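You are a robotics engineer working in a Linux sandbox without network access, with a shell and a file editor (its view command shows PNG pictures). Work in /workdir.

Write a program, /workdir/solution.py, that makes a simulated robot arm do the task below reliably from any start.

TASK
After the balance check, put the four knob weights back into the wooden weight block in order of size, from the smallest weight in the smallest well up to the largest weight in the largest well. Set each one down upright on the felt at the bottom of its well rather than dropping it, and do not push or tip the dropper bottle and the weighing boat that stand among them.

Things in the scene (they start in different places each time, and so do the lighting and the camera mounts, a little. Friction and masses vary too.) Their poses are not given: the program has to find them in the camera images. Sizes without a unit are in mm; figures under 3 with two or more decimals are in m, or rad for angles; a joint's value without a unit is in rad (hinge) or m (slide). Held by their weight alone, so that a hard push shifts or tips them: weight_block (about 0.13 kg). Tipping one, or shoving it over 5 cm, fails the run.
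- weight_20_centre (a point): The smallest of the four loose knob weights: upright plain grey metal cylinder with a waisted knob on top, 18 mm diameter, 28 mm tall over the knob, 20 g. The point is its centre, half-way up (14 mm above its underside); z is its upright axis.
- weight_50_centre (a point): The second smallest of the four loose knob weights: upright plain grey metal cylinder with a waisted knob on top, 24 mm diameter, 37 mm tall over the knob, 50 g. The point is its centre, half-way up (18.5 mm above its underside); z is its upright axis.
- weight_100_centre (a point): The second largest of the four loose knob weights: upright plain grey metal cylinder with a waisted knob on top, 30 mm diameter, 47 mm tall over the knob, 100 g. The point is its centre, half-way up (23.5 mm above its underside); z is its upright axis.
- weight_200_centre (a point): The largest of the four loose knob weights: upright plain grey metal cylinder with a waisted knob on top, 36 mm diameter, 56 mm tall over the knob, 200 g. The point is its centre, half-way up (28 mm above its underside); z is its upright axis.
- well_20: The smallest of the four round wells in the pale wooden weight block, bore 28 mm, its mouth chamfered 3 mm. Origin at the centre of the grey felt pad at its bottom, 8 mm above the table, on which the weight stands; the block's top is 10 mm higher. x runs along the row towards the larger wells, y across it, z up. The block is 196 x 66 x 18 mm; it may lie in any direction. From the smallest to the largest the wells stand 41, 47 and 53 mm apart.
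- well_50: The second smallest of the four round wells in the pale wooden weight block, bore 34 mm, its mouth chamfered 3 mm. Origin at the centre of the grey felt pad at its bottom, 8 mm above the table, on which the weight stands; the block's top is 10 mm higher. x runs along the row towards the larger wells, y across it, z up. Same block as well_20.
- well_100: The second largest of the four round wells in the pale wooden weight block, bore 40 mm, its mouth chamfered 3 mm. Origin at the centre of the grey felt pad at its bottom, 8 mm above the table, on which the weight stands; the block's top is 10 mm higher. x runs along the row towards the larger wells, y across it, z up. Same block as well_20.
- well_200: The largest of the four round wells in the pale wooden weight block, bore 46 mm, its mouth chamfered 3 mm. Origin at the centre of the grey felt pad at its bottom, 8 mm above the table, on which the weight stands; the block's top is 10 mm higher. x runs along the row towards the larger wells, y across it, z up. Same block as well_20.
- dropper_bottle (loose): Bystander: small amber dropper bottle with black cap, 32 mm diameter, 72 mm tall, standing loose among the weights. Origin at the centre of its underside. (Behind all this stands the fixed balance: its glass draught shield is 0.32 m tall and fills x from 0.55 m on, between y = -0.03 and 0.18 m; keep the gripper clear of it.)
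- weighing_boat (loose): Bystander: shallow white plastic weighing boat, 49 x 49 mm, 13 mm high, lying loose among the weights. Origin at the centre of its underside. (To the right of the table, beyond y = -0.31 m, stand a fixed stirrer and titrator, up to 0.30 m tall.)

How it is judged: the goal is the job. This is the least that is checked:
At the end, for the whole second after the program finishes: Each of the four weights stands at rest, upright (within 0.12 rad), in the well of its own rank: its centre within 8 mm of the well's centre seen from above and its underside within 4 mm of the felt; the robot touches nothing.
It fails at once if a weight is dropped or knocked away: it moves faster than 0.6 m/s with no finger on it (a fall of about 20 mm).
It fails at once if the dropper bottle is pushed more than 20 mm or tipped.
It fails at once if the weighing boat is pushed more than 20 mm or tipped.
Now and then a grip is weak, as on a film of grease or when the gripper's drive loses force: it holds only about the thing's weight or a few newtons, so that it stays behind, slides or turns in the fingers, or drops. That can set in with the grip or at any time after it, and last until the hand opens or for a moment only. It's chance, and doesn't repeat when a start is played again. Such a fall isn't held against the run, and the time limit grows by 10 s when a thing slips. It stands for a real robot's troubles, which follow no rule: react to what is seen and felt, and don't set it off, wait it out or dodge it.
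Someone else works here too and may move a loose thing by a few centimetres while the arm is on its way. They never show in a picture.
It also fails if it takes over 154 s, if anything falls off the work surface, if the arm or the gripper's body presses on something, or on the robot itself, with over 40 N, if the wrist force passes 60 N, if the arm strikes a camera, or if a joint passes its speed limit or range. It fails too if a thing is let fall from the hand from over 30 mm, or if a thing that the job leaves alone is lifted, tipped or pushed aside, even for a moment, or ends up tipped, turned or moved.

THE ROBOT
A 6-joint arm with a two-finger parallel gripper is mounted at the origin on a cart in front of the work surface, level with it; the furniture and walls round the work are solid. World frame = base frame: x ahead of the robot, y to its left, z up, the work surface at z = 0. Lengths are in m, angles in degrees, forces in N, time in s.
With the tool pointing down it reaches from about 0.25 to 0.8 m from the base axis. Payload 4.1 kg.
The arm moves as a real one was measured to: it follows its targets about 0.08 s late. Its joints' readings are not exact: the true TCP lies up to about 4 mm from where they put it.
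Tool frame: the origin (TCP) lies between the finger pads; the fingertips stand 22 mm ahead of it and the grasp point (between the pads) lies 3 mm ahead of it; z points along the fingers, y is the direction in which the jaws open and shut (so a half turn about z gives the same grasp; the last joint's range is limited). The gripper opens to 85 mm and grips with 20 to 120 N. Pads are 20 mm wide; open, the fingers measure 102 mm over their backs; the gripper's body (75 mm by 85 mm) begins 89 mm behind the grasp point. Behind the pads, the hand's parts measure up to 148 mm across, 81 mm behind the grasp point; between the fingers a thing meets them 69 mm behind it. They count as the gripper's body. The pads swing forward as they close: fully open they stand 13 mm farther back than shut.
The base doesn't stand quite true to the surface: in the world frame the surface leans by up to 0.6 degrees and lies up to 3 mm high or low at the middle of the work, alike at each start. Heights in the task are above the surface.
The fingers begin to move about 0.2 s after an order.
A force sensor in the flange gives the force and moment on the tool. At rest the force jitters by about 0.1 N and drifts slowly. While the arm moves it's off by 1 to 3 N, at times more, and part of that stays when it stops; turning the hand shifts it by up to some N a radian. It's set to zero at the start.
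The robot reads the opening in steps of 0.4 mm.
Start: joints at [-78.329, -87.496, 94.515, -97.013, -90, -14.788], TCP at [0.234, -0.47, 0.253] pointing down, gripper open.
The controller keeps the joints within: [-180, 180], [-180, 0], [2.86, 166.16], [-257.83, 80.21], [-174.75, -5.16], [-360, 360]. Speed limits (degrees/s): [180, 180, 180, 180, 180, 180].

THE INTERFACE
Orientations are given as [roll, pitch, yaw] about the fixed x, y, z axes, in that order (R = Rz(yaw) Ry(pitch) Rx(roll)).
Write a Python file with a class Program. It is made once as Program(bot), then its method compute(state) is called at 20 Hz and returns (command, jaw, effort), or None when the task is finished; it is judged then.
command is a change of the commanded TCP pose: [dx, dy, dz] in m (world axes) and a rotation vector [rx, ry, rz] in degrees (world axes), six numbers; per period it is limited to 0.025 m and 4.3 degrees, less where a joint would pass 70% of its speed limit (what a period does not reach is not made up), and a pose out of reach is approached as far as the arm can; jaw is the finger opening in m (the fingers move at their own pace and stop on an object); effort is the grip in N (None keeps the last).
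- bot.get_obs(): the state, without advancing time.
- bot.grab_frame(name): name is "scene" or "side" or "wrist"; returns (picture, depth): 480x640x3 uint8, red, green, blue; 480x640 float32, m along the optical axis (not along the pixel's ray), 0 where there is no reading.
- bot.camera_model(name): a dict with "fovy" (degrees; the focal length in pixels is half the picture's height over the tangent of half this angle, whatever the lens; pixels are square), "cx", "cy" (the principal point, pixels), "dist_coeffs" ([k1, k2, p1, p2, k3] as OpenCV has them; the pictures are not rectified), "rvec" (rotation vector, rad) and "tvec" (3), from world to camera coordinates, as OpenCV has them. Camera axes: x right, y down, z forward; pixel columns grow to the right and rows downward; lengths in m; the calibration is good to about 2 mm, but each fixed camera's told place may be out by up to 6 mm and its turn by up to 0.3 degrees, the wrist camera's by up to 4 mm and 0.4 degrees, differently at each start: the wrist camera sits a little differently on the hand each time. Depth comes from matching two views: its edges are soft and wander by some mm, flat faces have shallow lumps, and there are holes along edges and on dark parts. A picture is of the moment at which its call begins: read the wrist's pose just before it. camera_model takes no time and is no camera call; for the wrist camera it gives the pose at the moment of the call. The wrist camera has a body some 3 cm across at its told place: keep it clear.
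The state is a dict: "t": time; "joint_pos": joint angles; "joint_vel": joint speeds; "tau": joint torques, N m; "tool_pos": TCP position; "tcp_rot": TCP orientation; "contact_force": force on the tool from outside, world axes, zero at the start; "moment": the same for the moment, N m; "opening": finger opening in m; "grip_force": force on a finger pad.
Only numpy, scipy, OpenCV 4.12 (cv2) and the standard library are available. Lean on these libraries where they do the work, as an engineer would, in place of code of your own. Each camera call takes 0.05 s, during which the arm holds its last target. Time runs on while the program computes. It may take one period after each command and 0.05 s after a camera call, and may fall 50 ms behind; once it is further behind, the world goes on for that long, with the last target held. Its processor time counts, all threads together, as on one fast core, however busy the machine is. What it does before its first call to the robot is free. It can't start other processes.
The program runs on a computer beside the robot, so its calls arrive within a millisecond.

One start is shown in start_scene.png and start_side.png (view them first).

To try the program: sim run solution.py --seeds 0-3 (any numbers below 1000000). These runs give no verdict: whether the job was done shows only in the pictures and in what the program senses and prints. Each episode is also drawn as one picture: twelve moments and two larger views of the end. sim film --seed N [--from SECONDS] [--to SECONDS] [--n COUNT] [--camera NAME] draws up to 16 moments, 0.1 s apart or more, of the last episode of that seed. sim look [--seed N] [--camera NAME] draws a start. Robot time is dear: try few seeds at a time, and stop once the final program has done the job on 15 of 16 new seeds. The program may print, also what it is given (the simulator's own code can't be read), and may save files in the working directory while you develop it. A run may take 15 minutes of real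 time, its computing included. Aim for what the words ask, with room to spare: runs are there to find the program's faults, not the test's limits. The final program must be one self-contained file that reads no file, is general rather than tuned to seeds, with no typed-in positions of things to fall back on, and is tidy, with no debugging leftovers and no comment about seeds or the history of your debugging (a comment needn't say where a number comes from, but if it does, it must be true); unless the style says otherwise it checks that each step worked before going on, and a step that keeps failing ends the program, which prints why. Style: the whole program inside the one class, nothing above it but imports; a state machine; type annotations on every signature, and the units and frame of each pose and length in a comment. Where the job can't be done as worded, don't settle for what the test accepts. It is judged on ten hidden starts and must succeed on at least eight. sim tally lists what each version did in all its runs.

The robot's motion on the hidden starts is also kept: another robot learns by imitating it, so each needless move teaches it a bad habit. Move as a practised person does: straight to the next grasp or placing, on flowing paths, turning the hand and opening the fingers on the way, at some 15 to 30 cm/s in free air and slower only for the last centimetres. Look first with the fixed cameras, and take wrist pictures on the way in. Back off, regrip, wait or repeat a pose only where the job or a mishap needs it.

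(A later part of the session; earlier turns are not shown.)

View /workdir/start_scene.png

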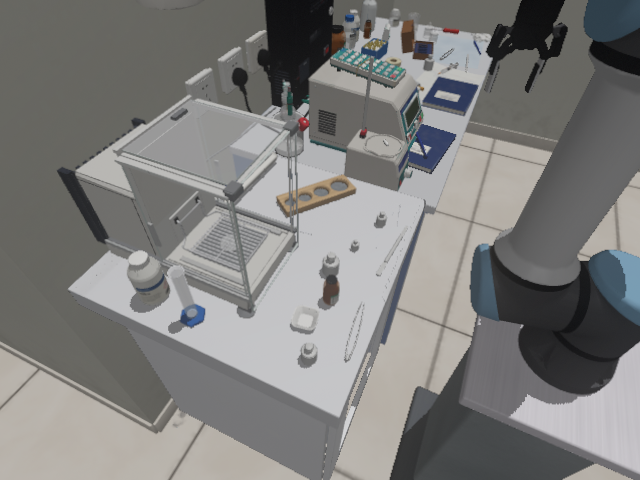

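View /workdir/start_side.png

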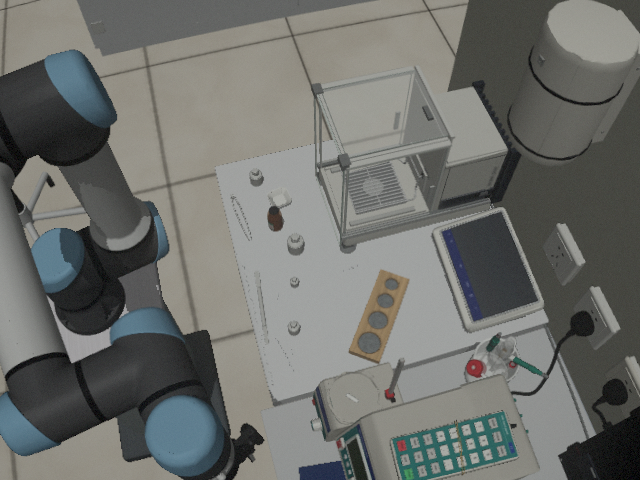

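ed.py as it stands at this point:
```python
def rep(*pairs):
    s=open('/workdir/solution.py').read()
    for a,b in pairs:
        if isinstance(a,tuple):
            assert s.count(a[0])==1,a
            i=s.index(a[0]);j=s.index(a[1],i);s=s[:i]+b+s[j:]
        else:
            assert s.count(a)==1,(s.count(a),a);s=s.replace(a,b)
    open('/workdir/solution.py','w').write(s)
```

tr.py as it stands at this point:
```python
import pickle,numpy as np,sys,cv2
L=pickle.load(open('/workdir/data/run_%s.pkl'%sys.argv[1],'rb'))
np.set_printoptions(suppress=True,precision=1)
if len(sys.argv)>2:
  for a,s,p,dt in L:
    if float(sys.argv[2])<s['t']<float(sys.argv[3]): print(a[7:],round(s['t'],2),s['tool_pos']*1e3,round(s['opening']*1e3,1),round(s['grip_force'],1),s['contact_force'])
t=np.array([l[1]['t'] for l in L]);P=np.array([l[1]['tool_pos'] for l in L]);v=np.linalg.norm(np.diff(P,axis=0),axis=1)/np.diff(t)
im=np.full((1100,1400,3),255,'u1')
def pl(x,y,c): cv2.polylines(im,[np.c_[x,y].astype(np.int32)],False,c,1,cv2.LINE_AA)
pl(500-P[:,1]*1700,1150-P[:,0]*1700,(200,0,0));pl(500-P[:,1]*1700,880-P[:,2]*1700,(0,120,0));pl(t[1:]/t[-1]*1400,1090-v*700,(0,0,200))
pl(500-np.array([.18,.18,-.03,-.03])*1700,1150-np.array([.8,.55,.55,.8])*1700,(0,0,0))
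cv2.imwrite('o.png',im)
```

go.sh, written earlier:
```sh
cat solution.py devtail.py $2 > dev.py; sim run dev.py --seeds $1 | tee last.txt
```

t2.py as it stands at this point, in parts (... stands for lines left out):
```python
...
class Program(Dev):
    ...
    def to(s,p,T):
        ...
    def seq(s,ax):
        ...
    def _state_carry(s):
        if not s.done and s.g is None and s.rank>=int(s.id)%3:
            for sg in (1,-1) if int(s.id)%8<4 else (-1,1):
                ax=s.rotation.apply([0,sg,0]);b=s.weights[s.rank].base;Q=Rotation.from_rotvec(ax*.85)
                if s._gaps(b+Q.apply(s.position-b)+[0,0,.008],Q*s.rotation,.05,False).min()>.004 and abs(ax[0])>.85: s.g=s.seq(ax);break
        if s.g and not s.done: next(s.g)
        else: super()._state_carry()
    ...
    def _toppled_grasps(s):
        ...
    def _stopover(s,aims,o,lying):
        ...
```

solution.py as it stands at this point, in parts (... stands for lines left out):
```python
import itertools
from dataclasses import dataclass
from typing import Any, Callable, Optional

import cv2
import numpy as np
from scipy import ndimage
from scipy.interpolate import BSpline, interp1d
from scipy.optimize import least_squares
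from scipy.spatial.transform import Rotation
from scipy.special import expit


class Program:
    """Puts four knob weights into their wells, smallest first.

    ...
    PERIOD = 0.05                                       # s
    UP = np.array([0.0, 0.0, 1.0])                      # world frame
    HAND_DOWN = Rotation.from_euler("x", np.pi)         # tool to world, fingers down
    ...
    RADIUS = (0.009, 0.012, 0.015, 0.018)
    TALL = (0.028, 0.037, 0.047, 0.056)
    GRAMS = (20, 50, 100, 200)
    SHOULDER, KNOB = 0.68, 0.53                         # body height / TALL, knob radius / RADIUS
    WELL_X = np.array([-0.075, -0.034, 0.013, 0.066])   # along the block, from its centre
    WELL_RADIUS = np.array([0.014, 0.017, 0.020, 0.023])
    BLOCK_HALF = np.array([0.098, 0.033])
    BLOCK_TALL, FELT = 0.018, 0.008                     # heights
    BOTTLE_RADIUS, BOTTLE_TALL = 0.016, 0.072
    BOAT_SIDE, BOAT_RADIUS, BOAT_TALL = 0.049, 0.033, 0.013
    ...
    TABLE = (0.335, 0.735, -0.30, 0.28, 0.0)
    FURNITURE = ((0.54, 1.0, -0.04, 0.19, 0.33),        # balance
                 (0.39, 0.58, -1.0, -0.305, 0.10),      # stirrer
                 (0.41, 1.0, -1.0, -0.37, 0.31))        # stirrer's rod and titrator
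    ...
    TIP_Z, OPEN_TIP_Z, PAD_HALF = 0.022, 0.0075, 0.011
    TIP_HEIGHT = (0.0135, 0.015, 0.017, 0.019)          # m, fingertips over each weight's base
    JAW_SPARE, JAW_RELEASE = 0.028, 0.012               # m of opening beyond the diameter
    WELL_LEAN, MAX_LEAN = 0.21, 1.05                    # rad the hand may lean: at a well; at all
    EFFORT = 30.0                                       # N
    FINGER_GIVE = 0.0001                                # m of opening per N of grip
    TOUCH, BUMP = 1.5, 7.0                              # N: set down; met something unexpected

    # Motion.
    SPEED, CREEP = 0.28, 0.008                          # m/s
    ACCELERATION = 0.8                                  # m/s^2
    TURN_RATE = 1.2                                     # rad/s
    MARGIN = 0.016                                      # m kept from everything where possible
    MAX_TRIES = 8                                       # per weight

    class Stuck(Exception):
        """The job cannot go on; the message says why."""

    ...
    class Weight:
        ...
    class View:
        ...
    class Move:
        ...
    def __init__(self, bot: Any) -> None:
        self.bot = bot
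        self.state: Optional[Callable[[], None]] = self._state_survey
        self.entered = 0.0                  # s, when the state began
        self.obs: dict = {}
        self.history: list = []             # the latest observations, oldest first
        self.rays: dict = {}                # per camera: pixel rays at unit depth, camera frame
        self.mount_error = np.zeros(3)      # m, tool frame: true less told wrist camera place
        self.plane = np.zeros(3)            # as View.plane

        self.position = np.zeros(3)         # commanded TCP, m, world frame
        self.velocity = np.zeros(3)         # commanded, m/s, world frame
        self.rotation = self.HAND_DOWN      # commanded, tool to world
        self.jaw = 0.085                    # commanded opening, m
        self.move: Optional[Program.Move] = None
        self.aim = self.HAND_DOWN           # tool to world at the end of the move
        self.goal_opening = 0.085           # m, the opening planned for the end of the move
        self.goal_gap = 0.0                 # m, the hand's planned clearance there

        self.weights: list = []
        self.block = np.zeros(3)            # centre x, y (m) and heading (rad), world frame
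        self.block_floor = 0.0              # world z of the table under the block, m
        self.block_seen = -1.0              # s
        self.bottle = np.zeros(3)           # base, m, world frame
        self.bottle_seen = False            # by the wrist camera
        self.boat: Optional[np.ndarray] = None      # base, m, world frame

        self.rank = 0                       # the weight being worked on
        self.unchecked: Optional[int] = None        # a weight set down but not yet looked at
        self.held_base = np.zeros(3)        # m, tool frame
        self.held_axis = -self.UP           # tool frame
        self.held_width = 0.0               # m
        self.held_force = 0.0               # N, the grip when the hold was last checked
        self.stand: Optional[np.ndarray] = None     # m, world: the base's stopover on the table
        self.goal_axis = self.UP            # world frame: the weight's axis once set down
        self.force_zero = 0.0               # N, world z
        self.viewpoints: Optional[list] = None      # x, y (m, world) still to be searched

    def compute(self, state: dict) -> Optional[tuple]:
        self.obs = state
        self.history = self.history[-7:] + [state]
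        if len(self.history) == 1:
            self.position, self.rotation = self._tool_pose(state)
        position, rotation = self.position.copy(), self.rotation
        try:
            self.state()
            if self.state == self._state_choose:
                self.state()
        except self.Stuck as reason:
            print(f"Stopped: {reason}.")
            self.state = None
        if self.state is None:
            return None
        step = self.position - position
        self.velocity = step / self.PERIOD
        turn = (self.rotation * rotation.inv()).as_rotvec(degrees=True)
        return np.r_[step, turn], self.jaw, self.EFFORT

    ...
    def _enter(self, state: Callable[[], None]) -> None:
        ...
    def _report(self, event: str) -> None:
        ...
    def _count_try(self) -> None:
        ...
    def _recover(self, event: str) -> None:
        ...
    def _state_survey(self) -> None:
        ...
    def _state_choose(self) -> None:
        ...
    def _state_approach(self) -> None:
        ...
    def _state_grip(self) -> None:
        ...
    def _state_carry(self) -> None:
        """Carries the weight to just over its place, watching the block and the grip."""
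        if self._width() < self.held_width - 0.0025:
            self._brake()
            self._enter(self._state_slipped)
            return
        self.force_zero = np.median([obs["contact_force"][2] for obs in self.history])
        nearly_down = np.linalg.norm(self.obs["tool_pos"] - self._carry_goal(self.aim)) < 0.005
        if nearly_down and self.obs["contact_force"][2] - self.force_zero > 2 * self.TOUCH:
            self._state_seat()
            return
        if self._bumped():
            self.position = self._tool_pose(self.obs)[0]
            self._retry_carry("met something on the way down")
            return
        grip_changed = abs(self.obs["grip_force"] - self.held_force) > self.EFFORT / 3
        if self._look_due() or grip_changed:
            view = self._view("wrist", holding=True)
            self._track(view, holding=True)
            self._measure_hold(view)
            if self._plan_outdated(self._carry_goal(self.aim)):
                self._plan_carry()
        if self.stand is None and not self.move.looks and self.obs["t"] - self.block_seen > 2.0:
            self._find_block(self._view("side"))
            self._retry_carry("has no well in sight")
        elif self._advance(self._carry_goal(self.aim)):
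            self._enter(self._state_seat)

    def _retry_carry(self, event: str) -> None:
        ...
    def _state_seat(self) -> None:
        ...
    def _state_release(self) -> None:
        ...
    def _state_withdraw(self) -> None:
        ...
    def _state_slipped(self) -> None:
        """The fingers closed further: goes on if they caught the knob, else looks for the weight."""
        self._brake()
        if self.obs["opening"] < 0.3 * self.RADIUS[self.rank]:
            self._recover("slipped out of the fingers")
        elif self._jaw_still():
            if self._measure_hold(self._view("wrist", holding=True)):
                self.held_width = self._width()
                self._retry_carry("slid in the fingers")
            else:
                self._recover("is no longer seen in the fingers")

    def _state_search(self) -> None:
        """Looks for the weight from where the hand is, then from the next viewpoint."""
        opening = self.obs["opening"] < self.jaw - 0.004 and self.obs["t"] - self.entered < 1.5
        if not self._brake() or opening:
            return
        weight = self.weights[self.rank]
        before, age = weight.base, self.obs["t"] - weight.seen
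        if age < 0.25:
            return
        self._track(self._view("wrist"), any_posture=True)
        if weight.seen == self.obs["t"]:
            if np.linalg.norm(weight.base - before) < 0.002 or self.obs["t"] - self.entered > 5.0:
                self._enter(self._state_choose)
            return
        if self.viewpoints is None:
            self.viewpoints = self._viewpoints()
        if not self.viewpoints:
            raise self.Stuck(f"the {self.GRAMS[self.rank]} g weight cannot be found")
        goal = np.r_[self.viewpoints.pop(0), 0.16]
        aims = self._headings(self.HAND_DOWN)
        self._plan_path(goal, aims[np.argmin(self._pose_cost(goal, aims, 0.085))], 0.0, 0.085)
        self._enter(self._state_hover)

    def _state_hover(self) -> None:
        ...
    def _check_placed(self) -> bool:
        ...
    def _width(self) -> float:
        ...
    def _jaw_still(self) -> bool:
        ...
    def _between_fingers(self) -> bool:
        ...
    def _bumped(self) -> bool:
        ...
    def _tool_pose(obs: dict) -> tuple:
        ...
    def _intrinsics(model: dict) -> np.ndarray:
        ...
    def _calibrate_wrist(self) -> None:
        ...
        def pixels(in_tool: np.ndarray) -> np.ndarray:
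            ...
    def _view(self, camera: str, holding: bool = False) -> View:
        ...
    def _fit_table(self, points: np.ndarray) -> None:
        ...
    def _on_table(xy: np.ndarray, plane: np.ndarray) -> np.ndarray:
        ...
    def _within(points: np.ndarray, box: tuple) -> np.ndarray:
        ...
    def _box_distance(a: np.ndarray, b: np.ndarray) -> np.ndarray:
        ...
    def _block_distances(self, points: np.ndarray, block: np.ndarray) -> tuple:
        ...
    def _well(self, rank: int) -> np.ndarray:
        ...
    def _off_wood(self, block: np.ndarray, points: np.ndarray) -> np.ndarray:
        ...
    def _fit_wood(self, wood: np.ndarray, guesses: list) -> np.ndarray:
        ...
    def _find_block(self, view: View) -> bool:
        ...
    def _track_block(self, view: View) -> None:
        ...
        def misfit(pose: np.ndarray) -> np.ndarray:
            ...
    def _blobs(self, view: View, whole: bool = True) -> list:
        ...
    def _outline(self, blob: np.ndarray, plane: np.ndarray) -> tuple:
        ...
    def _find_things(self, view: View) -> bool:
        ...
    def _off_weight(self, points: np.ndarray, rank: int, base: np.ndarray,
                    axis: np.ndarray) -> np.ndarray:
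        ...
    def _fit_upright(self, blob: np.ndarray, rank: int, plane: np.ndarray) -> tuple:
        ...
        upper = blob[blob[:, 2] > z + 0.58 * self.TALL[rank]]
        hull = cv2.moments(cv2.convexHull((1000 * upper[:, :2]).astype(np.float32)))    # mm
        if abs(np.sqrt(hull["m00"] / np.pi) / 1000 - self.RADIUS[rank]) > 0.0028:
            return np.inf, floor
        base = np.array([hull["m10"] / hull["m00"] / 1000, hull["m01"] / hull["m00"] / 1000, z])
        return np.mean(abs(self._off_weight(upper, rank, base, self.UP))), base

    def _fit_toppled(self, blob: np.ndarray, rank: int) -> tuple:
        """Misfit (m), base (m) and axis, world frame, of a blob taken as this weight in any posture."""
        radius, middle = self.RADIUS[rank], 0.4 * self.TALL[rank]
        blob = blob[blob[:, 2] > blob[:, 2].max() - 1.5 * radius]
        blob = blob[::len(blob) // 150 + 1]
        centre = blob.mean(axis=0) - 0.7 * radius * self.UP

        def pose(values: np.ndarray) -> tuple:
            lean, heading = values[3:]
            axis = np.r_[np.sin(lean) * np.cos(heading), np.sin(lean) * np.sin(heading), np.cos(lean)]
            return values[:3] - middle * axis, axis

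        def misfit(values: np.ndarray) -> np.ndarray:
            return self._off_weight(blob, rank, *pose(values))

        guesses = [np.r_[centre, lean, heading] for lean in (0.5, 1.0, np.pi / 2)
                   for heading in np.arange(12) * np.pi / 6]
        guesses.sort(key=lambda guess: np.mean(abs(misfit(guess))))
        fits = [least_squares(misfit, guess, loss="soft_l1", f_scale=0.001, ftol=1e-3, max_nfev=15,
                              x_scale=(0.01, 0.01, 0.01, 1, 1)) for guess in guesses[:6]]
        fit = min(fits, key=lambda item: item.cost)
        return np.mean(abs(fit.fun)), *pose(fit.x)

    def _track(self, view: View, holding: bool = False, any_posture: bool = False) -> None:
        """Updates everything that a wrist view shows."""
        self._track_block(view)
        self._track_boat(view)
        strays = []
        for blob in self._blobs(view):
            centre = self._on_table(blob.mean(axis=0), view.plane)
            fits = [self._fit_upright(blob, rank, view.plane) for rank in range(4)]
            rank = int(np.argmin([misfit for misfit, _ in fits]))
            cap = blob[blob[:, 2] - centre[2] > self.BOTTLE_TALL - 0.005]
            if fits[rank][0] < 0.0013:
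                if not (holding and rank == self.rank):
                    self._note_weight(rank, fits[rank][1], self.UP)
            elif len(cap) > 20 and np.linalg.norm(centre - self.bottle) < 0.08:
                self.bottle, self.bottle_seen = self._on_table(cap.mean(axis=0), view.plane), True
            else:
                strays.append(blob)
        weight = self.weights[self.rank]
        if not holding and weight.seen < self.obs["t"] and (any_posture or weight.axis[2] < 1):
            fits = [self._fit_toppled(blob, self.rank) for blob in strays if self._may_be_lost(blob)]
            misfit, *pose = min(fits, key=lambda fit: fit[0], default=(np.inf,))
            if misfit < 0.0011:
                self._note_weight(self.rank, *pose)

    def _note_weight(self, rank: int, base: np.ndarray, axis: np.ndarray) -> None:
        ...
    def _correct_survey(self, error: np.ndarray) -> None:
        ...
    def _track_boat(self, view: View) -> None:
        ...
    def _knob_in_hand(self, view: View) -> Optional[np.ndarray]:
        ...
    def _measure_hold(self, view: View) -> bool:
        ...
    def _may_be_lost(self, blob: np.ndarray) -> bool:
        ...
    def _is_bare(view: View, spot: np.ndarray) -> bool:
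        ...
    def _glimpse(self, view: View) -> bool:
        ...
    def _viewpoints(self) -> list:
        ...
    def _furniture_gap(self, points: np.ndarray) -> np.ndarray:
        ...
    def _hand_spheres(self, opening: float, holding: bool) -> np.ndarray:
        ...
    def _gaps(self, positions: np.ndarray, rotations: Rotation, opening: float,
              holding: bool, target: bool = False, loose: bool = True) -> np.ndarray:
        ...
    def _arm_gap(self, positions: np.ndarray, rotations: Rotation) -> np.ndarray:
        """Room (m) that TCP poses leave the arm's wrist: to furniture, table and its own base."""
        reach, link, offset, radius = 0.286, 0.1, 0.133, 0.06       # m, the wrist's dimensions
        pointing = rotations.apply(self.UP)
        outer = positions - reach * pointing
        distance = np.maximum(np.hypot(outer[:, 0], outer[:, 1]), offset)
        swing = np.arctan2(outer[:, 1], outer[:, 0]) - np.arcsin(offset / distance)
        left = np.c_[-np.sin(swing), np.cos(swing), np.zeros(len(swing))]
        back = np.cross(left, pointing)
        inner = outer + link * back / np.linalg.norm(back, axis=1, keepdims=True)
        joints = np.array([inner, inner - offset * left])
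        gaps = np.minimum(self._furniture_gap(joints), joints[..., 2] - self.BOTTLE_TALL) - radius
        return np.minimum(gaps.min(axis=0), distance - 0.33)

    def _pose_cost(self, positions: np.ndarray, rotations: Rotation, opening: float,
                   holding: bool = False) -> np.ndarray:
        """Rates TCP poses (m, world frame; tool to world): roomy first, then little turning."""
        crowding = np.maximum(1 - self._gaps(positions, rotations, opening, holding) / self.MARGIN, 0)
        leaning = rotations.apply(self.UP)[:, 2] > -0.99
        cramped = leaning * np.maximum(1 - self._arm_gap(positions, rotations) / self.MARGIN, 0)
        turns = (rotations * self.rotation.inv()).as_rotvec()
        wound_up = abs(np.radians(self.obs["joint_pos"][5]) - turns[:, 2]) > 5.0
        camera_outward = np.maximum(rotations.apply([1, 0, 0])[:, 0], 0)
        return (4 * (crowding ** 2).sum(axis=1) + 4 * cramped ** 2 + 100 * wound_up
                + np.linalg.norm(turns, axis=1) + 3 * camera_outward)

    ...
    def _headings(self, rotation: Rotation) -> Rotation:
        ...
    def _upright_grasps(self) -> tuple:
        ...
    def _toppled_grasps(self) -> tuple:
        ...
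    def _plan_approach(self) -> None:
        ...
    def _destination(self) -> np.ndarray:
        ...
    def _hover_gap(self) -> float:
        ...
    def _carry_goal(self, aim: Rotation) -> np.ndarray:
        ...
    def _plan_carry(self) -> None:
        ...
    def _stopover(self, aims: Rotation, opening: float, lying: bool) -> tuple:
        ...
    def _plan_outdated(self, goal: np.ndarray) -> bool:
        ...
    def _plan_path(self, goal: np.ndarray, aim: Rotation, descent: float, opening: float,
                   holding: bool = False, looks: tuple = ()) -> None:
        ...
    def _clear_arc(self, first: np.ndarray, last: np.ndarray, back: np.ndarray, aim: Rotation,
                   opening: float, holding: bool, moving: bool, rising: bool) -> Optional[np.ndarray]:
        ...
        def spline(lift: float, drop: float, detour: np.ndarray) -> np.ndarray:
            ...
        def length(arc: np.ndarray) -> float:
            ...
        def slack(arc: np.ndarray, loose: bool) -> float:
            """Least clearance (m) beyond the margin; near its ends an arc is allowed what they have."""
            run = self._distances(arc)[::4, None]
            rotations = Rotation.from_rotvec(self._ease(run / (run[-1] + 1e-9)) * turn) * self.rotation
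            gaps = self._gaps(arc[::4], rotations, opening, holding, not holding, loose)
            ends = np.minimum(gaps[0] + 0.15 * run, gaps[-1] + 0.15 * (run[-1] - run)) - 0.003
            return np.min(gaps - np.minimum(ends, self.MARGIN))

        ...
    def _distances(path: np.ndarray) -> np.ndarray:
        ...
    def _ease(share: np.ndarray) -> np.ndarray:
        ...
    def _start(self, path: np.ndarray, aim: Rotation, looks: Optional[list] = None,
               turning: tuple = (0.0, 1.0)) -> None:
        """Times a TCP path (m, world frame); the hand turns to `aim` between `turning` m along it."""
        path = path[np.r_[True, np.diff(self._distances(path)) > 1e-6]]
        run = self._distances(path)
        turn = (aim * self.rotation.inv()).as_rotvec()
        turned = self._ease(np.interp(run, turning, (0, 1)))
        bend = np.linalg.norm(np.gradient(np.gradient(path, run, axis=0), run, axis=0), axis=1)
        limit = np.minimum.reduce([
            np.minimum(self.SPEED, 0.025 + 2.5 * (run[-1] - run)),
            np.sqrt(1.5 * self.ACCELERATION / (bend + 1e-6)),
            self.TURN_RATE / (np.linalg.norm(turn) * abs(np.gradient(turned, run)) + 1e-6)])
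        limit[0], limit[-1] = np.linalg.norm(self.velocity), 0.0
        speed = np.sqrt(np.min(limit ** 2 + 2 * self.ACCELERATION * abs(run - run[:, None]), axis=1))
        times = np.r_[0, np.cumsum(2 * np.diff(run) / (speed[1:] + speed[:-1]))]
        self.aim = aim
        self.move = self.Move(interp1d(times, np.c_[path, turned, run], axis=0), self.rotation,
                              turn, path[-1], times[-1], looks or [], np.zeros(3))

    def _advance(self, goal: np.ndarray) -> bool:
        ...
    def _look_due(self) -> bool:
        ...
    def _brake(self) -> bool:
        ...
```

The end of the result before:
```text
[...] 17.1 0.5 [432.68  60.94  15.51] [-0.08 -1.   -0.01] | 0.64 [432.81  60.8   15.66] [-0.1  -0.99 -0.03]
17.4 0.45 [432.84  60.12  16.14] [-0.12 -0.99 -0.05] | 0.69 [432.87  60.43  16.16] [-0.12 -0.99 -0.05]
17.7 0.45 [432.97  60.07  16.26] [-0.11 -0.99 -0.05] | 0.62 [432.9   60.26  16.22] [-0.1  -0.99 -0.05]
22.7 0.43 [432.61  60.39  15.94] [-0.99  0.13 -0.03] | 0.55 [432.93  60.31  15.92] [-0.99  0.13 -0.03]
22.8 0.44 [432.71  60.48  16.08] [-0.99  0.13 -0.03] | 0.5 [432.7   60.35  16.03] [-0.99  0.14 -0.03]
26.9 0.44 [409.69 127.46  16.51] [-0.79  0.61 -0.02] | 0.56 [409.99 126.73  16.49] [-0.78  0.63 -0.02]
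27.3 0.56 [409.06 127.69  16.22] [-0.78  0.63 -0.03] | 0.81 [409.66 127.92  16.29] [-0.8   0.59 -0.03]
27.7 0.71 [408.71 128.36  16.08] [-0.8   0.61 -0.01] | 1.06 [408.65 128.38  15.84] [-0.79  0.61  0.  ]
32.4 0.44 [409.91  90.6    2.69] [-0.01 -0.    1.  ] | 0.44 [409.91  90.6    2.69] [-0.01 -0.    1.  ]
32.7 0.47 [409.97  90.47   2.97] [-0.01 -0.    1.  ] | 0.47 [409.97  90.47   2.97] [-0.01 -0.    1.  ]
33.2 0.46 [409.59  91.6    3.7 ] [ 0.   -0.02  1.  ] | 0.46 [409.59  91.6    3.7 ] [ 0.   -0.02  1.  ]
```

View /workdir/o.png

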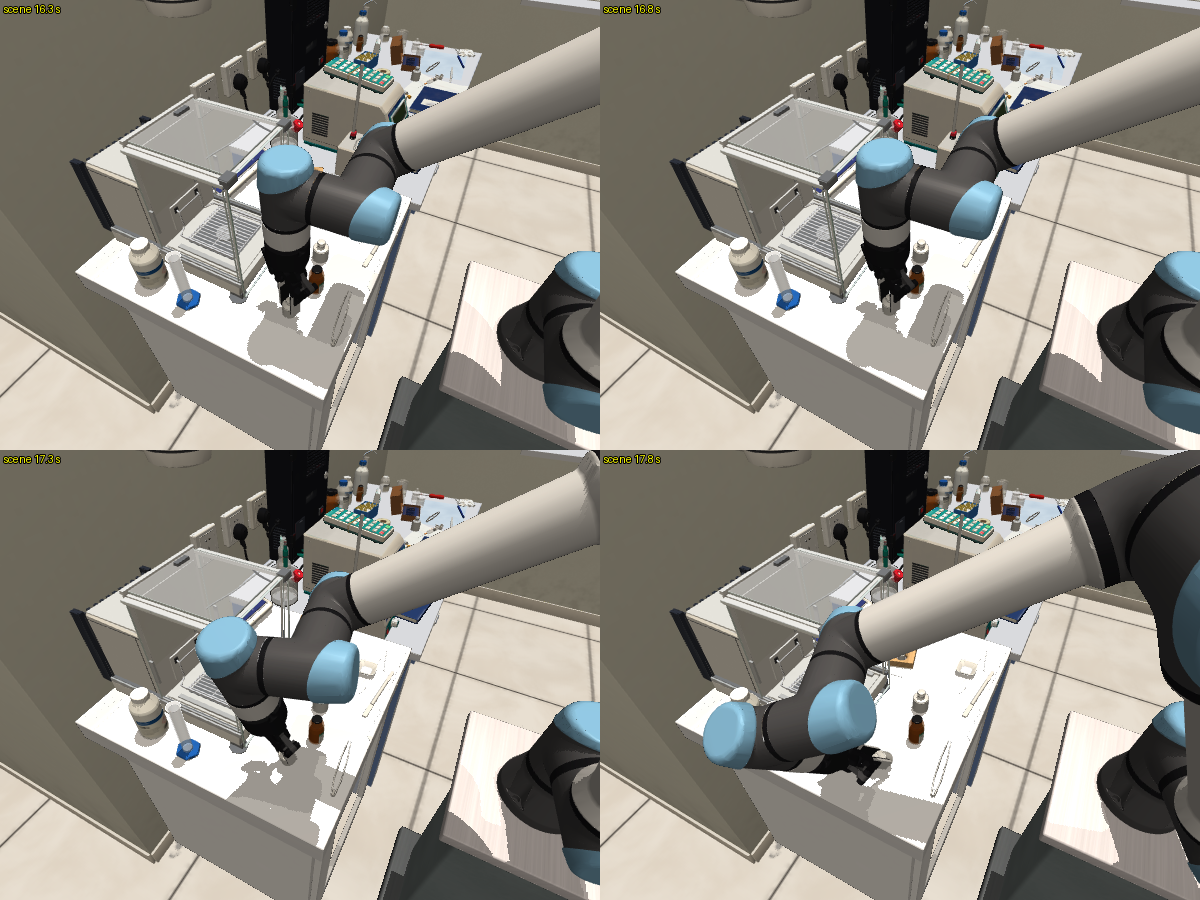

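```bash
cd /workdir; rm data/f_*; python3 - <<'E'
from ed import rep
rep(('0.286, 0.1, 0.133, 0.06 ','0.286, 0.1, 0.133, 0.07 '),
('''        """Room (m) that TCP poses leave the arm's wrist: to furniture, table and its own base."""''',
'''        """Room (m, up to MARGIN) that leaning TCP poses (m, world frame) leave the arm's wrist."""'''),
('''        return np.minimum(gaps.min(axis=0), distance - 0.33)
''','''        gaps = np.minimum(gaps.min(axis=0), distance - 0.3)         # nearer, the arm folds on itself
        return np.where(pointing[:, 2] > -0.97, np.minimum(gaps, self.MARGIN), self.MARGIN)
'''),
('''        leaning = rotations.apply(self.UP)[:, 2] > -0.99
        cramped = leaning * np.maximum(1 - self._arm_gap(positions, rotations) / self.MARGIN, 0)
''','''        cramped = 1 - self._arm_gap(positions, rotations) / self.MARGIN
'''),
('4 * cramped ** 2','25 * cramped ** 2'),
('''            gaps = self._gaps(arc[::4], rotations, opening, holding, not holding, loose)
''','''            gaps = np.c_[self._gaps(arc[::4], rotations, opening, holding, not holding, loose),
                         self._arm_gap(arc[::4], rotations)]
'''),
('''            fits = [self._fit_toppled(blob, self.rank) for blob in strays if self._may_be_lost(blob)]
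''','''            fits = [self._fit_toppled(view, blob) for blob in strays if self._may_be_lost(blob)]
'''),
('if misfit < 0.0011:','if misfit < 0.0013:'),
(('    def _fit_toppled(','        blob = blob[blob[:, 2] >'),'''    def _fit_toppled(self, view: View, blob: np.ndarray) -> tuple:
        """Misfit (m), base (m) and axis, world frame, of a blob taken as the current weight."""
        radius, middle = self.RADIUS[self.rank], 0.4 * self.TALL[self.rank]
        low = view.points[view.clear & (view.height > 0.005) & (view.height < self.BOAT_TALL + 0.001)]
        low = low[self._block_distances(low, self.block)[0] > 0.004]
        blob = np.vstack([blob, low[KDTree(blob[:, :2]).query(low[:, :2])[0] < 0.009]])
'''),
('self._off_weight(blob, rank, *pose(values))','self._off_weight(blob, self.rank, *pose(values))'),
('from scipy.spatial.transform','from scipy.spatial import KDTree\nfrom scipy.spatial.transform'),
('''        if len(self.history) == 1:
            self.position, self.rotation = self._tool_pose(state)
''','''        if self.resting >= 5 and state["grip_force"] < 0.5:
            self.position, self.rotation = self._tool_pose(state)
        elif self.resting >= 5 and np.linalg.norm(state["tool_pos"] - self.position) > 0.001:
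            self.position = self._tool_pose(state)[0]
'''),
('''        return np.r_[step, turn]''','''        self.resting = self.resting + 1 if np.linalg.norm(np.r_[step, turn]) < 2e-4 else 0
        return np.r_[step, turn]'''),
('''        self.jaw = 0.085                    #''','''        self.resting = 5                    # periods since the commanded pose last changed
        self.jaw = 0.085                    #'''),
('self.TURN_RATE / (np.linalg.norm(turn) * abs','1 / (np.linalg.norm(turn / self.TURN_RATE) * abs'),
('    TURN_RATE = 1.2                                     # rad/s','    TURN_RATE = np.array([0.8, 0.8, 1.2])               # rad/s about the world axes'),
('''            self._measure_hold(view)
            if self._plan''','''            if not self._measure_hold(view) and self.obs["grip_force"] < 0.5:
                self._enter(self._state_slipped)
                return
            if self._plan'''),
(('            if self._measure_hold(self._view("wrist", holding=True)):','    def _state_search'),
'''            if self._measure_hold(self._view("wrist", holding=True)) or self.obs["grip_force"] > 0.5:
                self.held_width = self._width()
                self._retry_carry("slid in the fingers")
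            else:
                self._recover("is no longer in the fingers")

'''))
rep((('        if self.resting >= 5 and state["grip','        position, rotation = self.position.copy()'),
'''        # The controller drops what it cannot follow, so the commanded pose is checked at rest.
        if self.resting >= 5 and np.linalg.norm(state["tool_pos"] - self.position) > 0.001:
            self.position, self.rotation = self._tool_pose(state)
'''))
s=open('t2.py').read().replace("and abs(ax[0])>.85","and abs(ax[0])>.7 and s._arm_gap(b+Q.apply(s.position-b),Rotation.concatenate([Q*s.rotation]))[0]>.005").replace("int(s.id)%3","int(s.id)%4")
open('t2.py','w').write(s[:s.index('    forced=0')])
E
cat > t3.py <<'E'
Dev=Program
class Program(Dev):
    """Test only: wrong block belief at each carry; the fingers let go briefly at one lift."""
    n=0;t0=None
    def _state_grip(s):
        b=s.block.copy()
        if s.n<=s.rank:
            s.n+=1;r=np.random.default_rng(int(s.id)+s.n);a=r.uniform(0,6.28);s.block=b+[.032*np.cos(a),.032*np.sin(a),r.uniform(-.2,.2)]
            if s._well(s.rank)[1]<-.28 or s._well(s.rank)[1]>-.12: s.block=2*b-s.block
        super()._state_grip()
    def _state_carry(s):
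        if s.rank==int(s.id)%4:
            s.t0=s.t0 or s.obs['t'];d=s.obs['t']-s.t0
            if d<.4: s.jaw=2*s.RADIUS[s.rank]+.002 if d<(.09,.14,.24)[int(s.id)%3] else 0
        super()._state_carry()
E
bash go.sh 16-19 t3.py; cp last.txt l3.txt; bash go.sh 20-22 t2.py
```

```text
seed 16: ran (29.28 s, 0.08 s of it while the program computed)
  peaks (forces smoothed over 0.04 s; joint_speed as a share of its limit): {'wrist_N': 7.37, 'joint_speed': 0.47}; upsets: ['weight_20 was moved 20 mm at 1.4 s']
  printed:
    id 306135
    Done: each weight was seen standing in its well.
     0 [-0.2  0.  -0.6] |  1 [ 0.2 -0.2 -0.8] |  2 [ 0.6  1.1 -0.9] |  3 [-1.4  2.3 -0. ] dz ['0.1', '0.0', '0.0', '0.7'] mingap 0.9 cpu 0.154
seed 17: ran (34.4 s, 0.1 s of it while the program computed)
  peaks (forces smoothed over 0.04 s; joint_speed as a share of its limit): {'wrist_N': 7.22, 'joint_speed': 0.49}
  printed:
    id 466076
    4.5 s: the 20 g weight slipped out of the fingers
    Done: each weight was seen standing in its well.
     0 [-0.1  0.6 -0.5] |  1 [-0.3 -0.  -0.7] |  2 [-0.1  0.6 -0.8] |  3 [-0.5  0.3 -0. ] dz ['-0.2', '0.2', '0.0', '-0.0'] mingap -3.3 cpu 0.145
seed 18: ran (27.15 s, 0.1 s of it while the program computed)
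  peaks (forces smoothed over 0.04 s; joint_speed as a share of its limit): {'wrist_N': 6.61, 'joint_speed': 0.48}; upsets: ['weight_20 was moved 35 mm at 2.3 s']
  printed:
    id 334639
    Done: each weight was seen standing in its well.
     0 [0.  0.7 0.1] |  1 [-0.1  0.2  0.1] |  2 [ 0.7 -0.1  0.1] |  3 [-1.6  3.7  0. ] dz ['0.0', '0.1', '0.3', '0.3'] mingap -13.7 cpu 0.104
seed 19: ran (29.53 s, 0.08 s of it while the program computed)
  peaks (forces smoothed over 0.04 s; joint_speed as a share of its limit): {'wrist_N': 7.54, 'joint_speed': 0.37}
  printed:
    id 100872
    3.9 s: the 20 g weight slipped out of the fingers
    Done: each weight was seen standing in its well.
     0 [-0.2  0.3 -0. ] |  1 [-1.   0.5 -0. ] |  2 [0.5 0.3 0.4] |  3 [-0.5  3.4  0.1] dz ['0.1', '0.0', '0.1', '0.6'] mingap -10.4 cpu 0.100
seed 16 drawn, picture: /workdir/pics/film_58_16.png
seed 17 drawn, picture: /workdir/pics/film_58_17.png
seed 18 drawn, picture: /workdir/pics/film_58_18.png
seed 19 drawn, picture: /workdir/pics/film_58_19.png
4 run
seed 20: ran (41.49 s, 0.14 s of it while the program computed)
  peaks (forces smoothed over 0.04 s; joint_speed as a share of its limit): {'wrist_N': 7.75, 'joint_speed': 0.38}; upsets: ['weight_20 was moved 26 mm at 1.3 s']
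  printed:
    id 110998
    26.4 s: the 200 g weight TOPPLED by test
    Done: each weight was seen standing in its well.
     0 [-0.2  0.3 -0.3] |  1 [ 0.3  0.8 -0.4] |  2 [-0.2  0.2 -0.5] |  3 [-0.3 -2.4 -0.1] dz ['-0.3', '0.0', '0.3', '-6.1', '0.3'] mingap 6.6 cpu 0.109
seed 21: ran (45.81 s, 0.06 s of it while the program computed)
  peaks (forces smoothed over 0.04 s; joint_speed as a share of its limit): {'wrist_N': 41.46, 'joint_speed': 0.41}
  printed:
    id 413351
    28.5 s: the 200 g weight TOPPLED by test
    Done: each weight was seen standing in its well.
     0 [0.1 0.3 0.1] |  1 [-0.1  0.6  0.1] |  2 [-0.2  0.3  0.1] |  3 [-0.5 -0.7 -0. ] dz ['-0.2', '0.1', '0.4', '-5.2', '0.0'] mingap 6.6 cpu 0.165
seed 22: ran (42.67 s, 0.07 s of it while the program computed)
  peaks (forces smoothed over 0.04 s; joint_speed as a share of its limit): {'wrist_N': 7.07, 'joint_speed': 0.41}
  printed:
    id 661745
    14.8 s: the 50 g weight TOPPLED by test
    Done: each weight was seen standing in its well.
     0 [ 0.6 -0.5  0.2] |  1 [0.6 0.4 0.1] |  2 [-0.7  0.2  0.1] |  3 [-0.6 -0.2 -0. ] dz ['0.0', '-0.7', '0.1', '0.0', '0.0'] mingap 6.6 cpu 0.103
seed 20 drawn, picture: /workdir/pics/film_61_20.png
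seed 21 drawn, picture: /workdir/pics/film_61_21.png
seed 22 drawn, picture: /workdir/pics/film_61_22.png
3 run
```

```bash
cd /workdir; cat > fc.py <<'E'
import pickle,numpy as np,sys
L=pickle.load(open('data/run_%s.pkl'%sys.argv[1],'rb'));F=np.array([l[1]['contact_force'] for l in L])
for k in range(8,len(L)):
    if abs(F[k,2])>12: print(L[k][0],round(L[k][1]['t'],2),F[k].round(1),(L[k][1]['tool_pos']*1e3).round(1))
E
python3 fc.py 413351 | awk 'NR%4==1'; awk '$1>3.0 && $1<8 || $1>21.5' data/log_100872.txt | cut -c1-140; python3 tr.py 100872 3.2 4.0; grep -B3 -A2 'gap -' data/log_334639.txt | cut -c1-150; tail -22 data/log_334639.txt | cut -c1-150; grep -B3 -A2 'gap -' data/log_466076.txt | cut -c1-150; cat data/log_306135.txt | grep -E 'plan|look' | head -30 | cut -c1-140
```

View /workdir/pics/film_58_18.png

```text
_state_carry 25.11 [-7.7 -5.  45. ] [388.3  -4.3  42.1]
_state_carry 25.31 [-1.8 -6.3 25.4] [387.3  -7.   29.7]
_state_carry 25.51 [-0.  -5.1 20.1] [386.7  -6.9  26.8]
3.43  gap 11.5 fixed 51.1
3.43  plan [ 548.8 -162.9   46. ] zmax 0.095 len 0.218 T 1.62 [180.0, 0.0, -94.0]
3.43 _state_carry 0 [429.6 -80.3  35.5] open 15.3 gf 30.9 fz 2.6 
3.73   look [429.3 -80.2  48.9] seen [3] w [429.4 -80.3  -0.2]  blk True [ 554.3 -128.8    9. ] boat False
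3.73   hold True [ 0.  -0.  38.4] knob [ 0.5  0.  10.4] exp [ 0.  -0.  10.4]
3.73  gap 11.5 fixed 32.8
3.73  plan [ 554.3 -128.8   48.8] zmax 0.094 len 0.181 T 1.35 [180.0, 0.0, -94.0]
3.83 _state_slipped 0 [430.8 -81.1  60.1] open 14.1 gf 0.0 fz -1.3 
3.93 _state_search 0 [433.2 -82.3  68.7] open 0.4 gf 0.0 fz 1.5 
4.43   look [433.5 -82.5  70.3] seen [0, 3] w [424.1 -78.6  -0.1]  blk True [ 554.8 -128.7    9.1] boat False
4.68   look [433.5 -82.5  70.3] seen [0, 3] w [424.4 -78.5  -0.1]  blk True [ 554.7 -128.8    9.2] boat False
4.68  gap 55.2 fixed 55.2
4.68  plan [424.4 -78.5  35.4] zmax 0.070 len 0.040 T 0.76 [180.0, 0.0, -94.0]
4.68 _state_approach 0 [433.5 -82.5  70.3] open 45.8 gf 0.0 fz 0.5 
4.98   look [428.  -80.1  67. ] seen [0, 3] w [424.4 -78.9  -0.2]  blk True [ 554.4 -128.6    9. ] boat False
5.43 _state_grip 0 [424.4 -78.9  41.6] open 45.8 gf 0.0 fz 0.9 
5.98  gap 11.5 fixed 32.7
5.98  plan [ 554.4 -128.6   46. ] zmax 0.095 len 0.213 T 1.60 [180.0, 0.0, -94.0]
5.98 _state_carry 0 [424.6 -79.   35.5] open 15.3 gf 30.9 fz 4.5 
6.28   look [424.2 -78.8  48.9] seen [3] w [424.4 -78.9  -0.2]  blk True [ 554.5 -128.9    9. ] boat False
6.28   hold True [ 0.  -0.  35.5] knob [0.8 0.  8.1] exp [ 0.  -0.   7.5]
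6.68   look [477.7 -99.5  89.5] seen [3] w [424.4 -78.9  -0.2]  blk True [ 555.  -128.1    9. ] boat False
6.68   hold True [ 0.  -0.  35.5] knob [0.7 0.  8. ] exp [ 0.  -0.   7.5]
6.98   look [ 533.5 -120.1   94.1] seen [3] w [424.4 -78.9  -0.2]  blk True [ 555.1 -128.1    8.8] boat False
6.98   hold True [ 0.  -0.  35.5] knob [0.9 0.  7.9] exp [ 0.  -0.   7.5]
7.28   look [ 554.7 -128.    74.1] seen [3] w [424.4 -78.9  -0.2]  blk True [ 555.3 -128.1    8.6] boat False
7.28   hold True [ 0.  -0.  35.5] knob [0.7 0.  8.2] exp [ 0.  -0.   7.5]
7.83 _state_seat 0 [ 555.2 -128.    46.8] open 15.3 gf 30.6 fz 0.1 
21.68  gap 19.4 fixed 54.2
21.68  plan [ 412.  -174.1   40.6] zmax 0.116 len 0.291 T 1.95 [180.0, 0.0, 144.0]
21.68 _state_approach 3 [ 588.1 -209.    47.5] open 40.9 gf 0.0 fz 1.3 
22.08   look [ 587.8 -209.    78.7] seen [0, 1, 2] w [ 412.  -174.1   -0.4]  blk True [ 607.4 -258.4    8.1] boat True
22.08 PLACED 2 [0.5 0.3 0.4]
22.63   look [ 490.3 -189.7  115.9] seen [0, 3] w [ 411.4 -174.5   -0.4]  blk True [ 607.2 -259.8    8.1] boat True
22.83   look [ 449.  -181.9  114.5] seen [0, 3] w [ 411.1 -174.5   -0.5]  blk True [ 606.7 -260.3    8. ] boat True
23.08   look [ 414.4 -175.2   97.4] seen [3] w [ 410.4 -174.8   -0.7]  blk False [ 606.7 -260.3    8. ] boat True
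23.73 _state_grip 3 [ 410.4 -174.8   45.5] open 64.2 gf 0.0 fz 1.2 
24.28  gap -10.4 fixed 39.3
24.28  plan [ 608.8 -226.2   50.5] zmax 0.110 len 0.292 T 1.87 [180.0, 0.0, 144.0]
24.28 _state_carry 3 [ 410.6 -174.9   40.6] open 34.4 gf 29.7 fz 5.7 
24.58   look [ 410.3 -174.6   53.8] seen [] w [ 410.4 -174.8   -0.7]  blk False [ 608.8 -226.2    8. ] boat True
24.58   hold True [-0. -0. 41.] knob [  1.    0.  -13.8] exp [  0.   0. -15.]
25.23   look [ 527.  -220.3  109.2] seen [0, 1] w [ 410.4 -174.8   -0.7]  blk True [ 607.1 -259.2    8.2] boat True
25.23   hold True [-0. -0. 41.] knob [  0.9   0.  -13.7] exp [  0.   0. -15.]
25.23  gap 6.6 fixed 22.4
25.23  plan [ 607.1 -259.2   50.7] zmax 0.134 len 0.142 T 1.29 [-180.0, 0.0, 114.0]
25.43   look [ 559.9 -229.1  120.7] seen [0, 1] w [ 410.4 -174.8   -0.7]  blk True [ 608.  -258.4    8.3] boat True
25.43   hold True [-0. -0. 41.] knob [  1.1   0.  -13.8] exp [  0.   0. -15.]
25.88   look [ 600.2 -253.9  108.5] seen [1, 2] w [ 410.4 -174.8   -0.7]  blk True [ 607.7 -259.2    8.5] boat True
25.88   hold True [-0. -0. 41.] knob [  1.2   0.  -13.6] exp [  0.   0. -15.]
26.18   look [ 607.5 -258.9   77.9] seen [1, 2] w [ 410.4 -174.8   -0.7]  blk True [ 607.8 -259.     8.3] boat True
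26.18   hold True [-0. -0. 41.] knob [  1.3   0.  -13.6] exp [  0.   0. -15.]
26.68 _state_seat 3 [ 607.6 -258.9   52.7] open 34.4 gf 30.1 fz 0.3 
26.88 _state_release 3 [ 607.7 -259.    49.9] open 34.4 gf 30.3 fz 2.2 SEATDZ 0.6
27.18  plan [ 607.8 -259.   119.9] zmax 0.120 len 0.070 T 0.99 [180.0, 0.0, 114.0]
27.18 _state_withdraw 3 [ 607.8 -259.    49.9] open 47.4 gf 0.0 fz 1.6 
28.18   look [ 607.8 -259.1  118.1] seen [1, 2, 3] w [ 608.6 -258.6    8.6]  blk True [ 609.  -262.     8.5] boat True
28.18 PLACED 3 [-0.5  3.4  0.1]
28.18 None 3 [ 607.8 -259.1  118.1] open 48.1 gf 0.0 fz 1.1 
grip 3.23 [429.4 -80.2  35.3] 25.2 0.0 [0.6 0.3 0. ]
grip 3.28 [429.4 -80.2  35.3] 17.6 2.0 [0.7 0.3 1.2]
grip 3.33 [429.6 -80.3  35.5] 15.3 30.9 [0.1 0.6 2.8]
grip 3.38 [429.6 -80.3  35.5] 15.3 30.9 [0.3 0.4 2.8]
grip 3.43 [429.6 -80.3  35.5] 15.3 30.9 [0.1 0.2 2.6]
carry 3.48 [429.6 -80.3  35.5] 15.3 30.9 [0.4 0.5 3.1]
carry 3.53 [429.5 -80.3  35.6] 15.3 30.6 [ 0.5  0.1 -0.9]
carry 3.58 [429.3 -80.2  36.3] 15.3 30.6 [ 0.9  0.4 -1.9]
carry 3.63 [429.2 -80.2  38.6] 15.3 30.6 [ 1.2  0.9 -1.6]
carry 3.68 [429.1 -80.1  42.8] 15.3 30.6 [ 0.2  0.2 -2.2]
carry 3.73 [429.3 -80.2  48.9] 19.5 0.0 [-0.4  0.4 -1.2]
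carry 3.83 [430.8 -81.1  60.1] 14.1 0.0 [ 0.   0.7 -2.4]
slipped 3.88 [431.8 -81.6  64.7] 6.5 0.0 [ 0.4  0.7 -0.7]
slipped 3.93 [433.2 -82.3  68.7] 0.4 0.0 [0.9 0.  0.5]
search 3.98 [433.7 -82.6  70.2] 0.0 0.0 [ 0.   0.5 -0.7]
20.60   look [ 449.8 -190.6  115.8] seen [0, 1, 3] w [ 413.6 -184.5    0.9]  blk True [ 617.4 -260.2   10.4] boat True
20.85   look [ 416.4 -185.    98. ] seen [0, 1, 3] w [ 413.6 -184.6    1. ]  blk True [ 616.7 -260.7   10.5] boat True
21.45 _state_grip 3 [ 413.6 -184.6   48.9] open 64.2 gf 0.0 fz 1.1 
22.00  gap -13.7 fixed 39.1
22.00  plan [ 609.9 -226.2   53. ] zmax 0.101 len 0.269 T 1.81 [180.0, 0.0, 154.0]
22.00 _state_carry 3 [ 413.8 -184.8   42.3] open 34.4 gf 29.7 fz 6.0 
22.00 _state_carry 3 [ 413.8 -184.8   42.3] open 34.4 gf 29.7 fz 6.0 
22.30   look [ 414.  -184.6   55.2] seen [0, 1] w [ 413.6 -184.6    1. ]  blk True [ 616.4 -261.    10.6] boat True
22.30   hold True [ 0.  -0.  45.8] knob [  1.5   0.  -10.2] exp [  0.    0.  -10.2]
22.30  gap 6.6 fixed 22.6
22.30  plan [ 616.4 -261.    57.9] zmax 0.115 len 0.277 T 1.67 [180.0, 0.0, 114.0]
22.45   look [ 418.1 -186.5   69.9] seen [0, 1] w [ 413.6 -184.6    1. ]  blk True [ 617.  -260.8   10.7] boat True
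22.45   hold True [ 0.  -0.  65.5] knob [2.5 0.  9.5] exp [ 0.  -0.   9.5]
22.45  gap 6.6 fixed 23.0
22.45  plan [ 617.  -260.8   77.8] zmax 0.135 len 0.275 T 1.64 [180.0, 0.0, 114.0]
23.10   look [ 524.8 -242.9  135.2] seen [0, 1, 2] w [ 413.6 -184.6    1. ]  blk True [ 615.8 -260.3   10.3] boat True
23.10   hold True [ 0.  -0.  65.5] knob [2.6 0.  9.4] exp [ 0.  -0.   9.5]
23.45   look [ 593.9 -257.9  126.2] seen [0, 1, 2] w [ 413.6 -184.6    1. ]  blk True [ 616.5 -261.1   10.2] boat True
23.45   hold True [ 0.  -0.  65.5] knob [2.5 0.  9.6] exp [ 0.  -0.   9.5]
23.75   look [ 615.9 -260.9  104.5] seen [1, 2] w [ 413.6 -184.6    1. ]  blk True [ 615.8 -261.    10.2] boat True
23.75   hold True [ 0.  -0.  65.5] knob [2.5 0.  9.7] exp [ 0.  -0.   9.5]
24.25 _state_seat 3 [ 615.7 -260.9   79.2] open 32.9 gf 33.3 fz -0.3 
24.50 _state_release 3 [ 615.7 -260.9   76. ] open 32.9 gf 33.7 fz 5.1 SEATDZ 0.3
24.80  plan [ 615.8 -261.   146. ] zmax 0.146 len 0.070 T 0.99 [180.0, 0.0, 114.0]
24.80 _state_withdraw 3 [ 615.8 -260.9   76. ] open 46.2 gf 0.0 fz 2.7 
25.80   look [ 615.8 -261.   144.2] seen [1, 2, 3] w [ 615.2 -259.9   10.2]  blk True [ 616.8 -263.5   10.2] boat True
25.80 PLACED 3 [-1.6  3.7  0. ]
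25.80 None 3 [ 615.8 -261.   144.2] open 48.1 gf 0.0 fz 1.8 
19.45   look [463.9 113.4 116.3] seen [3] w [467.6 132.    4.7]  blk False [ 609.4 -206.    11. ] boat True
19.65   look [467.1 130.1  95.1] seen [2, 3] w [464.8 134.9   4.1]  blk False [ 609.4 -206.    11. ] boat True
20.25 _state_grip 2 [464.9 134.9  48.8] open 58.1 gf 0.0 fz 0.6 
20.80  gap -3.3 fixed 15.7
20.80  plan [ 600.  -236.4   51.5] zmax 0.163 len 0.537 T 2.73 [180.0, 0.0, -178.0]
20.80 _state_carry 2 [465.1 134.9  43.4] open 27.9 gf 30.7 fz 4.5 
0.00  plan [441.3 -76.2  25.2] zmax 0.253 len 0.519 T 2.67 [-180.0, 0.0, -94.0]
1.98   look [ 410.5 -135.2  101.6] seen [] w [441.3 -76.2 -10.3]  blk True [ 528.  -252.3    9.3] boat True
1.98  plan [464.8 -77.   25.2] zmax 0.093 len 0.114 T 1.12 [-180.0, 0.0, -92.0]
2.43   look [452.2 -87.5  80.9] seen [0, 1] w [463.8 -79.6   2.3]  blk True [ 528.1 -251.8    9. ] boat True
2.68   look [463.4 -79.5  67.6] seen [0, 1] w [464.1 -80.2   2.3]  blk True [ 528.2 -252.     8.9] boat True
3.68  plan [ 499.5 -265.3   45.9] zmax 0.095 len 0.263 T 1.80 [-180.0, 0.0, -102.0]
3.98   look [463.8 -80.2  51.4] seen [] w [464.1 -80.2   2.3]  blk False [ 499.5 -265.3    8.9] boat True
4.53   look [ 467.8 -172.2   94.4] seen [] w [464.1 -80.2   2.3]  blk True [ 528.1 -252.7    9.4] boat True
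4.53  plan [ 528.1 -252.7   46.4] zmax 0.099 len 0.129 T 1.13 [180.0, 0.0, -98.0]
4.68   look [ 476.1 -199.5   95.6] seen [] w [464.1 -80.2   2.3]  blk True [ 528.2 -252.6    9.5] boat True
4.98   look [ 511.7 -236.8   98.9] seen [] w [464.1 -80.2   2.3]  blk True [ 528.1 -252.4    9.6] boat True
5.28   look [ 527.7 -252.    77.3] seen [] w [464.1 -80.2   2.3]  blk True [ 527.7 -252.6    9.6] boat True
6.43  plan [470.   -8.9  40.1] zmax 0.099 len 0.329 T 2.05 [-180.0, 0.0, -138.0]
6.78   look [ 527.3 -252.    66.1] seen [0] w [470.   -8.9   3.1]  blk True [ 561.5 -229.    10.3] boat True
7.53   look [477.2 -95.6  99.4] seen [0] w [470.   -8.9   3.1]  blk True [ 561.  -228.5    9.6] boat True
7.78   look [471.6 -43.7  96.3] seen [] w [470.   -8.9   3.1]  blk False [ 561.  -228.5    9.6] boat True
8.03   look [470.3 -13.1  82.5] seen [1] w [468.7  -8.6   2.8]  blk False [ 561.  -228.5    9.6] boat True
9.08  plan [ 549.9 -256.4   48.1] zmax 0.098 len 0.329 T 2.21 [180.0, 0.0, 152.0]
9.38   look [468.5  -8.7  53.2] seen [] w [468.7  -8.6   2.8]  blk False [ 549.9 -256.4    9.6] boat True
10.33   look [ 508.5 -173.1   96.7] seen [0] w [468.7  -8.6   2.8]  blk True [ 560.5 -228.    10.2] boat True
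10.33  plan [ 560.5 -228.    48.7] zmax 0.099 len 0.107 T 1.06 [-180.0, 0.0, -172.0]
10.68   look [ 544.8 -216.3   98.9] seen [0] w [468.7  -8.6   2.8]  blk True [ 560.5 -228.1   10.1] boat True
10.98   look [ 560.1 -227.9   77.6] seen [0] w [468.7  -8.6   2.8]  blk True [ 560.3 -228.3   10. ] boat True
12.13  plan [420.5 202.5  43.6] zmax 0.132 len 0.561 T 2.91 [180.0, 0.0, 158.0]
12.53   look [ 560.  -227.8   75.5] seen [0, 1] w [420.5 202.5   4.6]  blk True [ 598.9 -201.2   10.9] boat True
14.08   look [428.  133.7 129.6] seen [2] w [418.  204.8   4.4]  blk False [ 598.9 -201.2   10.9] boat True
14.28   look [422.  174.5 120.6] seen [2] w [417.9 206.2   4.4]  blk False [ 598.9 -201.2   10.9] boat True
14.53   look [418.3 203.6  94.5] seen [2] w [417.9 205.7   4.2]  blk False [ 598.9 -201.2   10.9] boat True
15.68  plan [ 570.3 -184.3   51.4] zmax 0.163 len 0.570 T 2.85 [-180.0, 0.0, 108.0]
15.98   look [417.5 205.6  56.8] seen [] w [417.9 205.7   4.2]  blk False [ 570.3 -184.3   10.9] boat True
```

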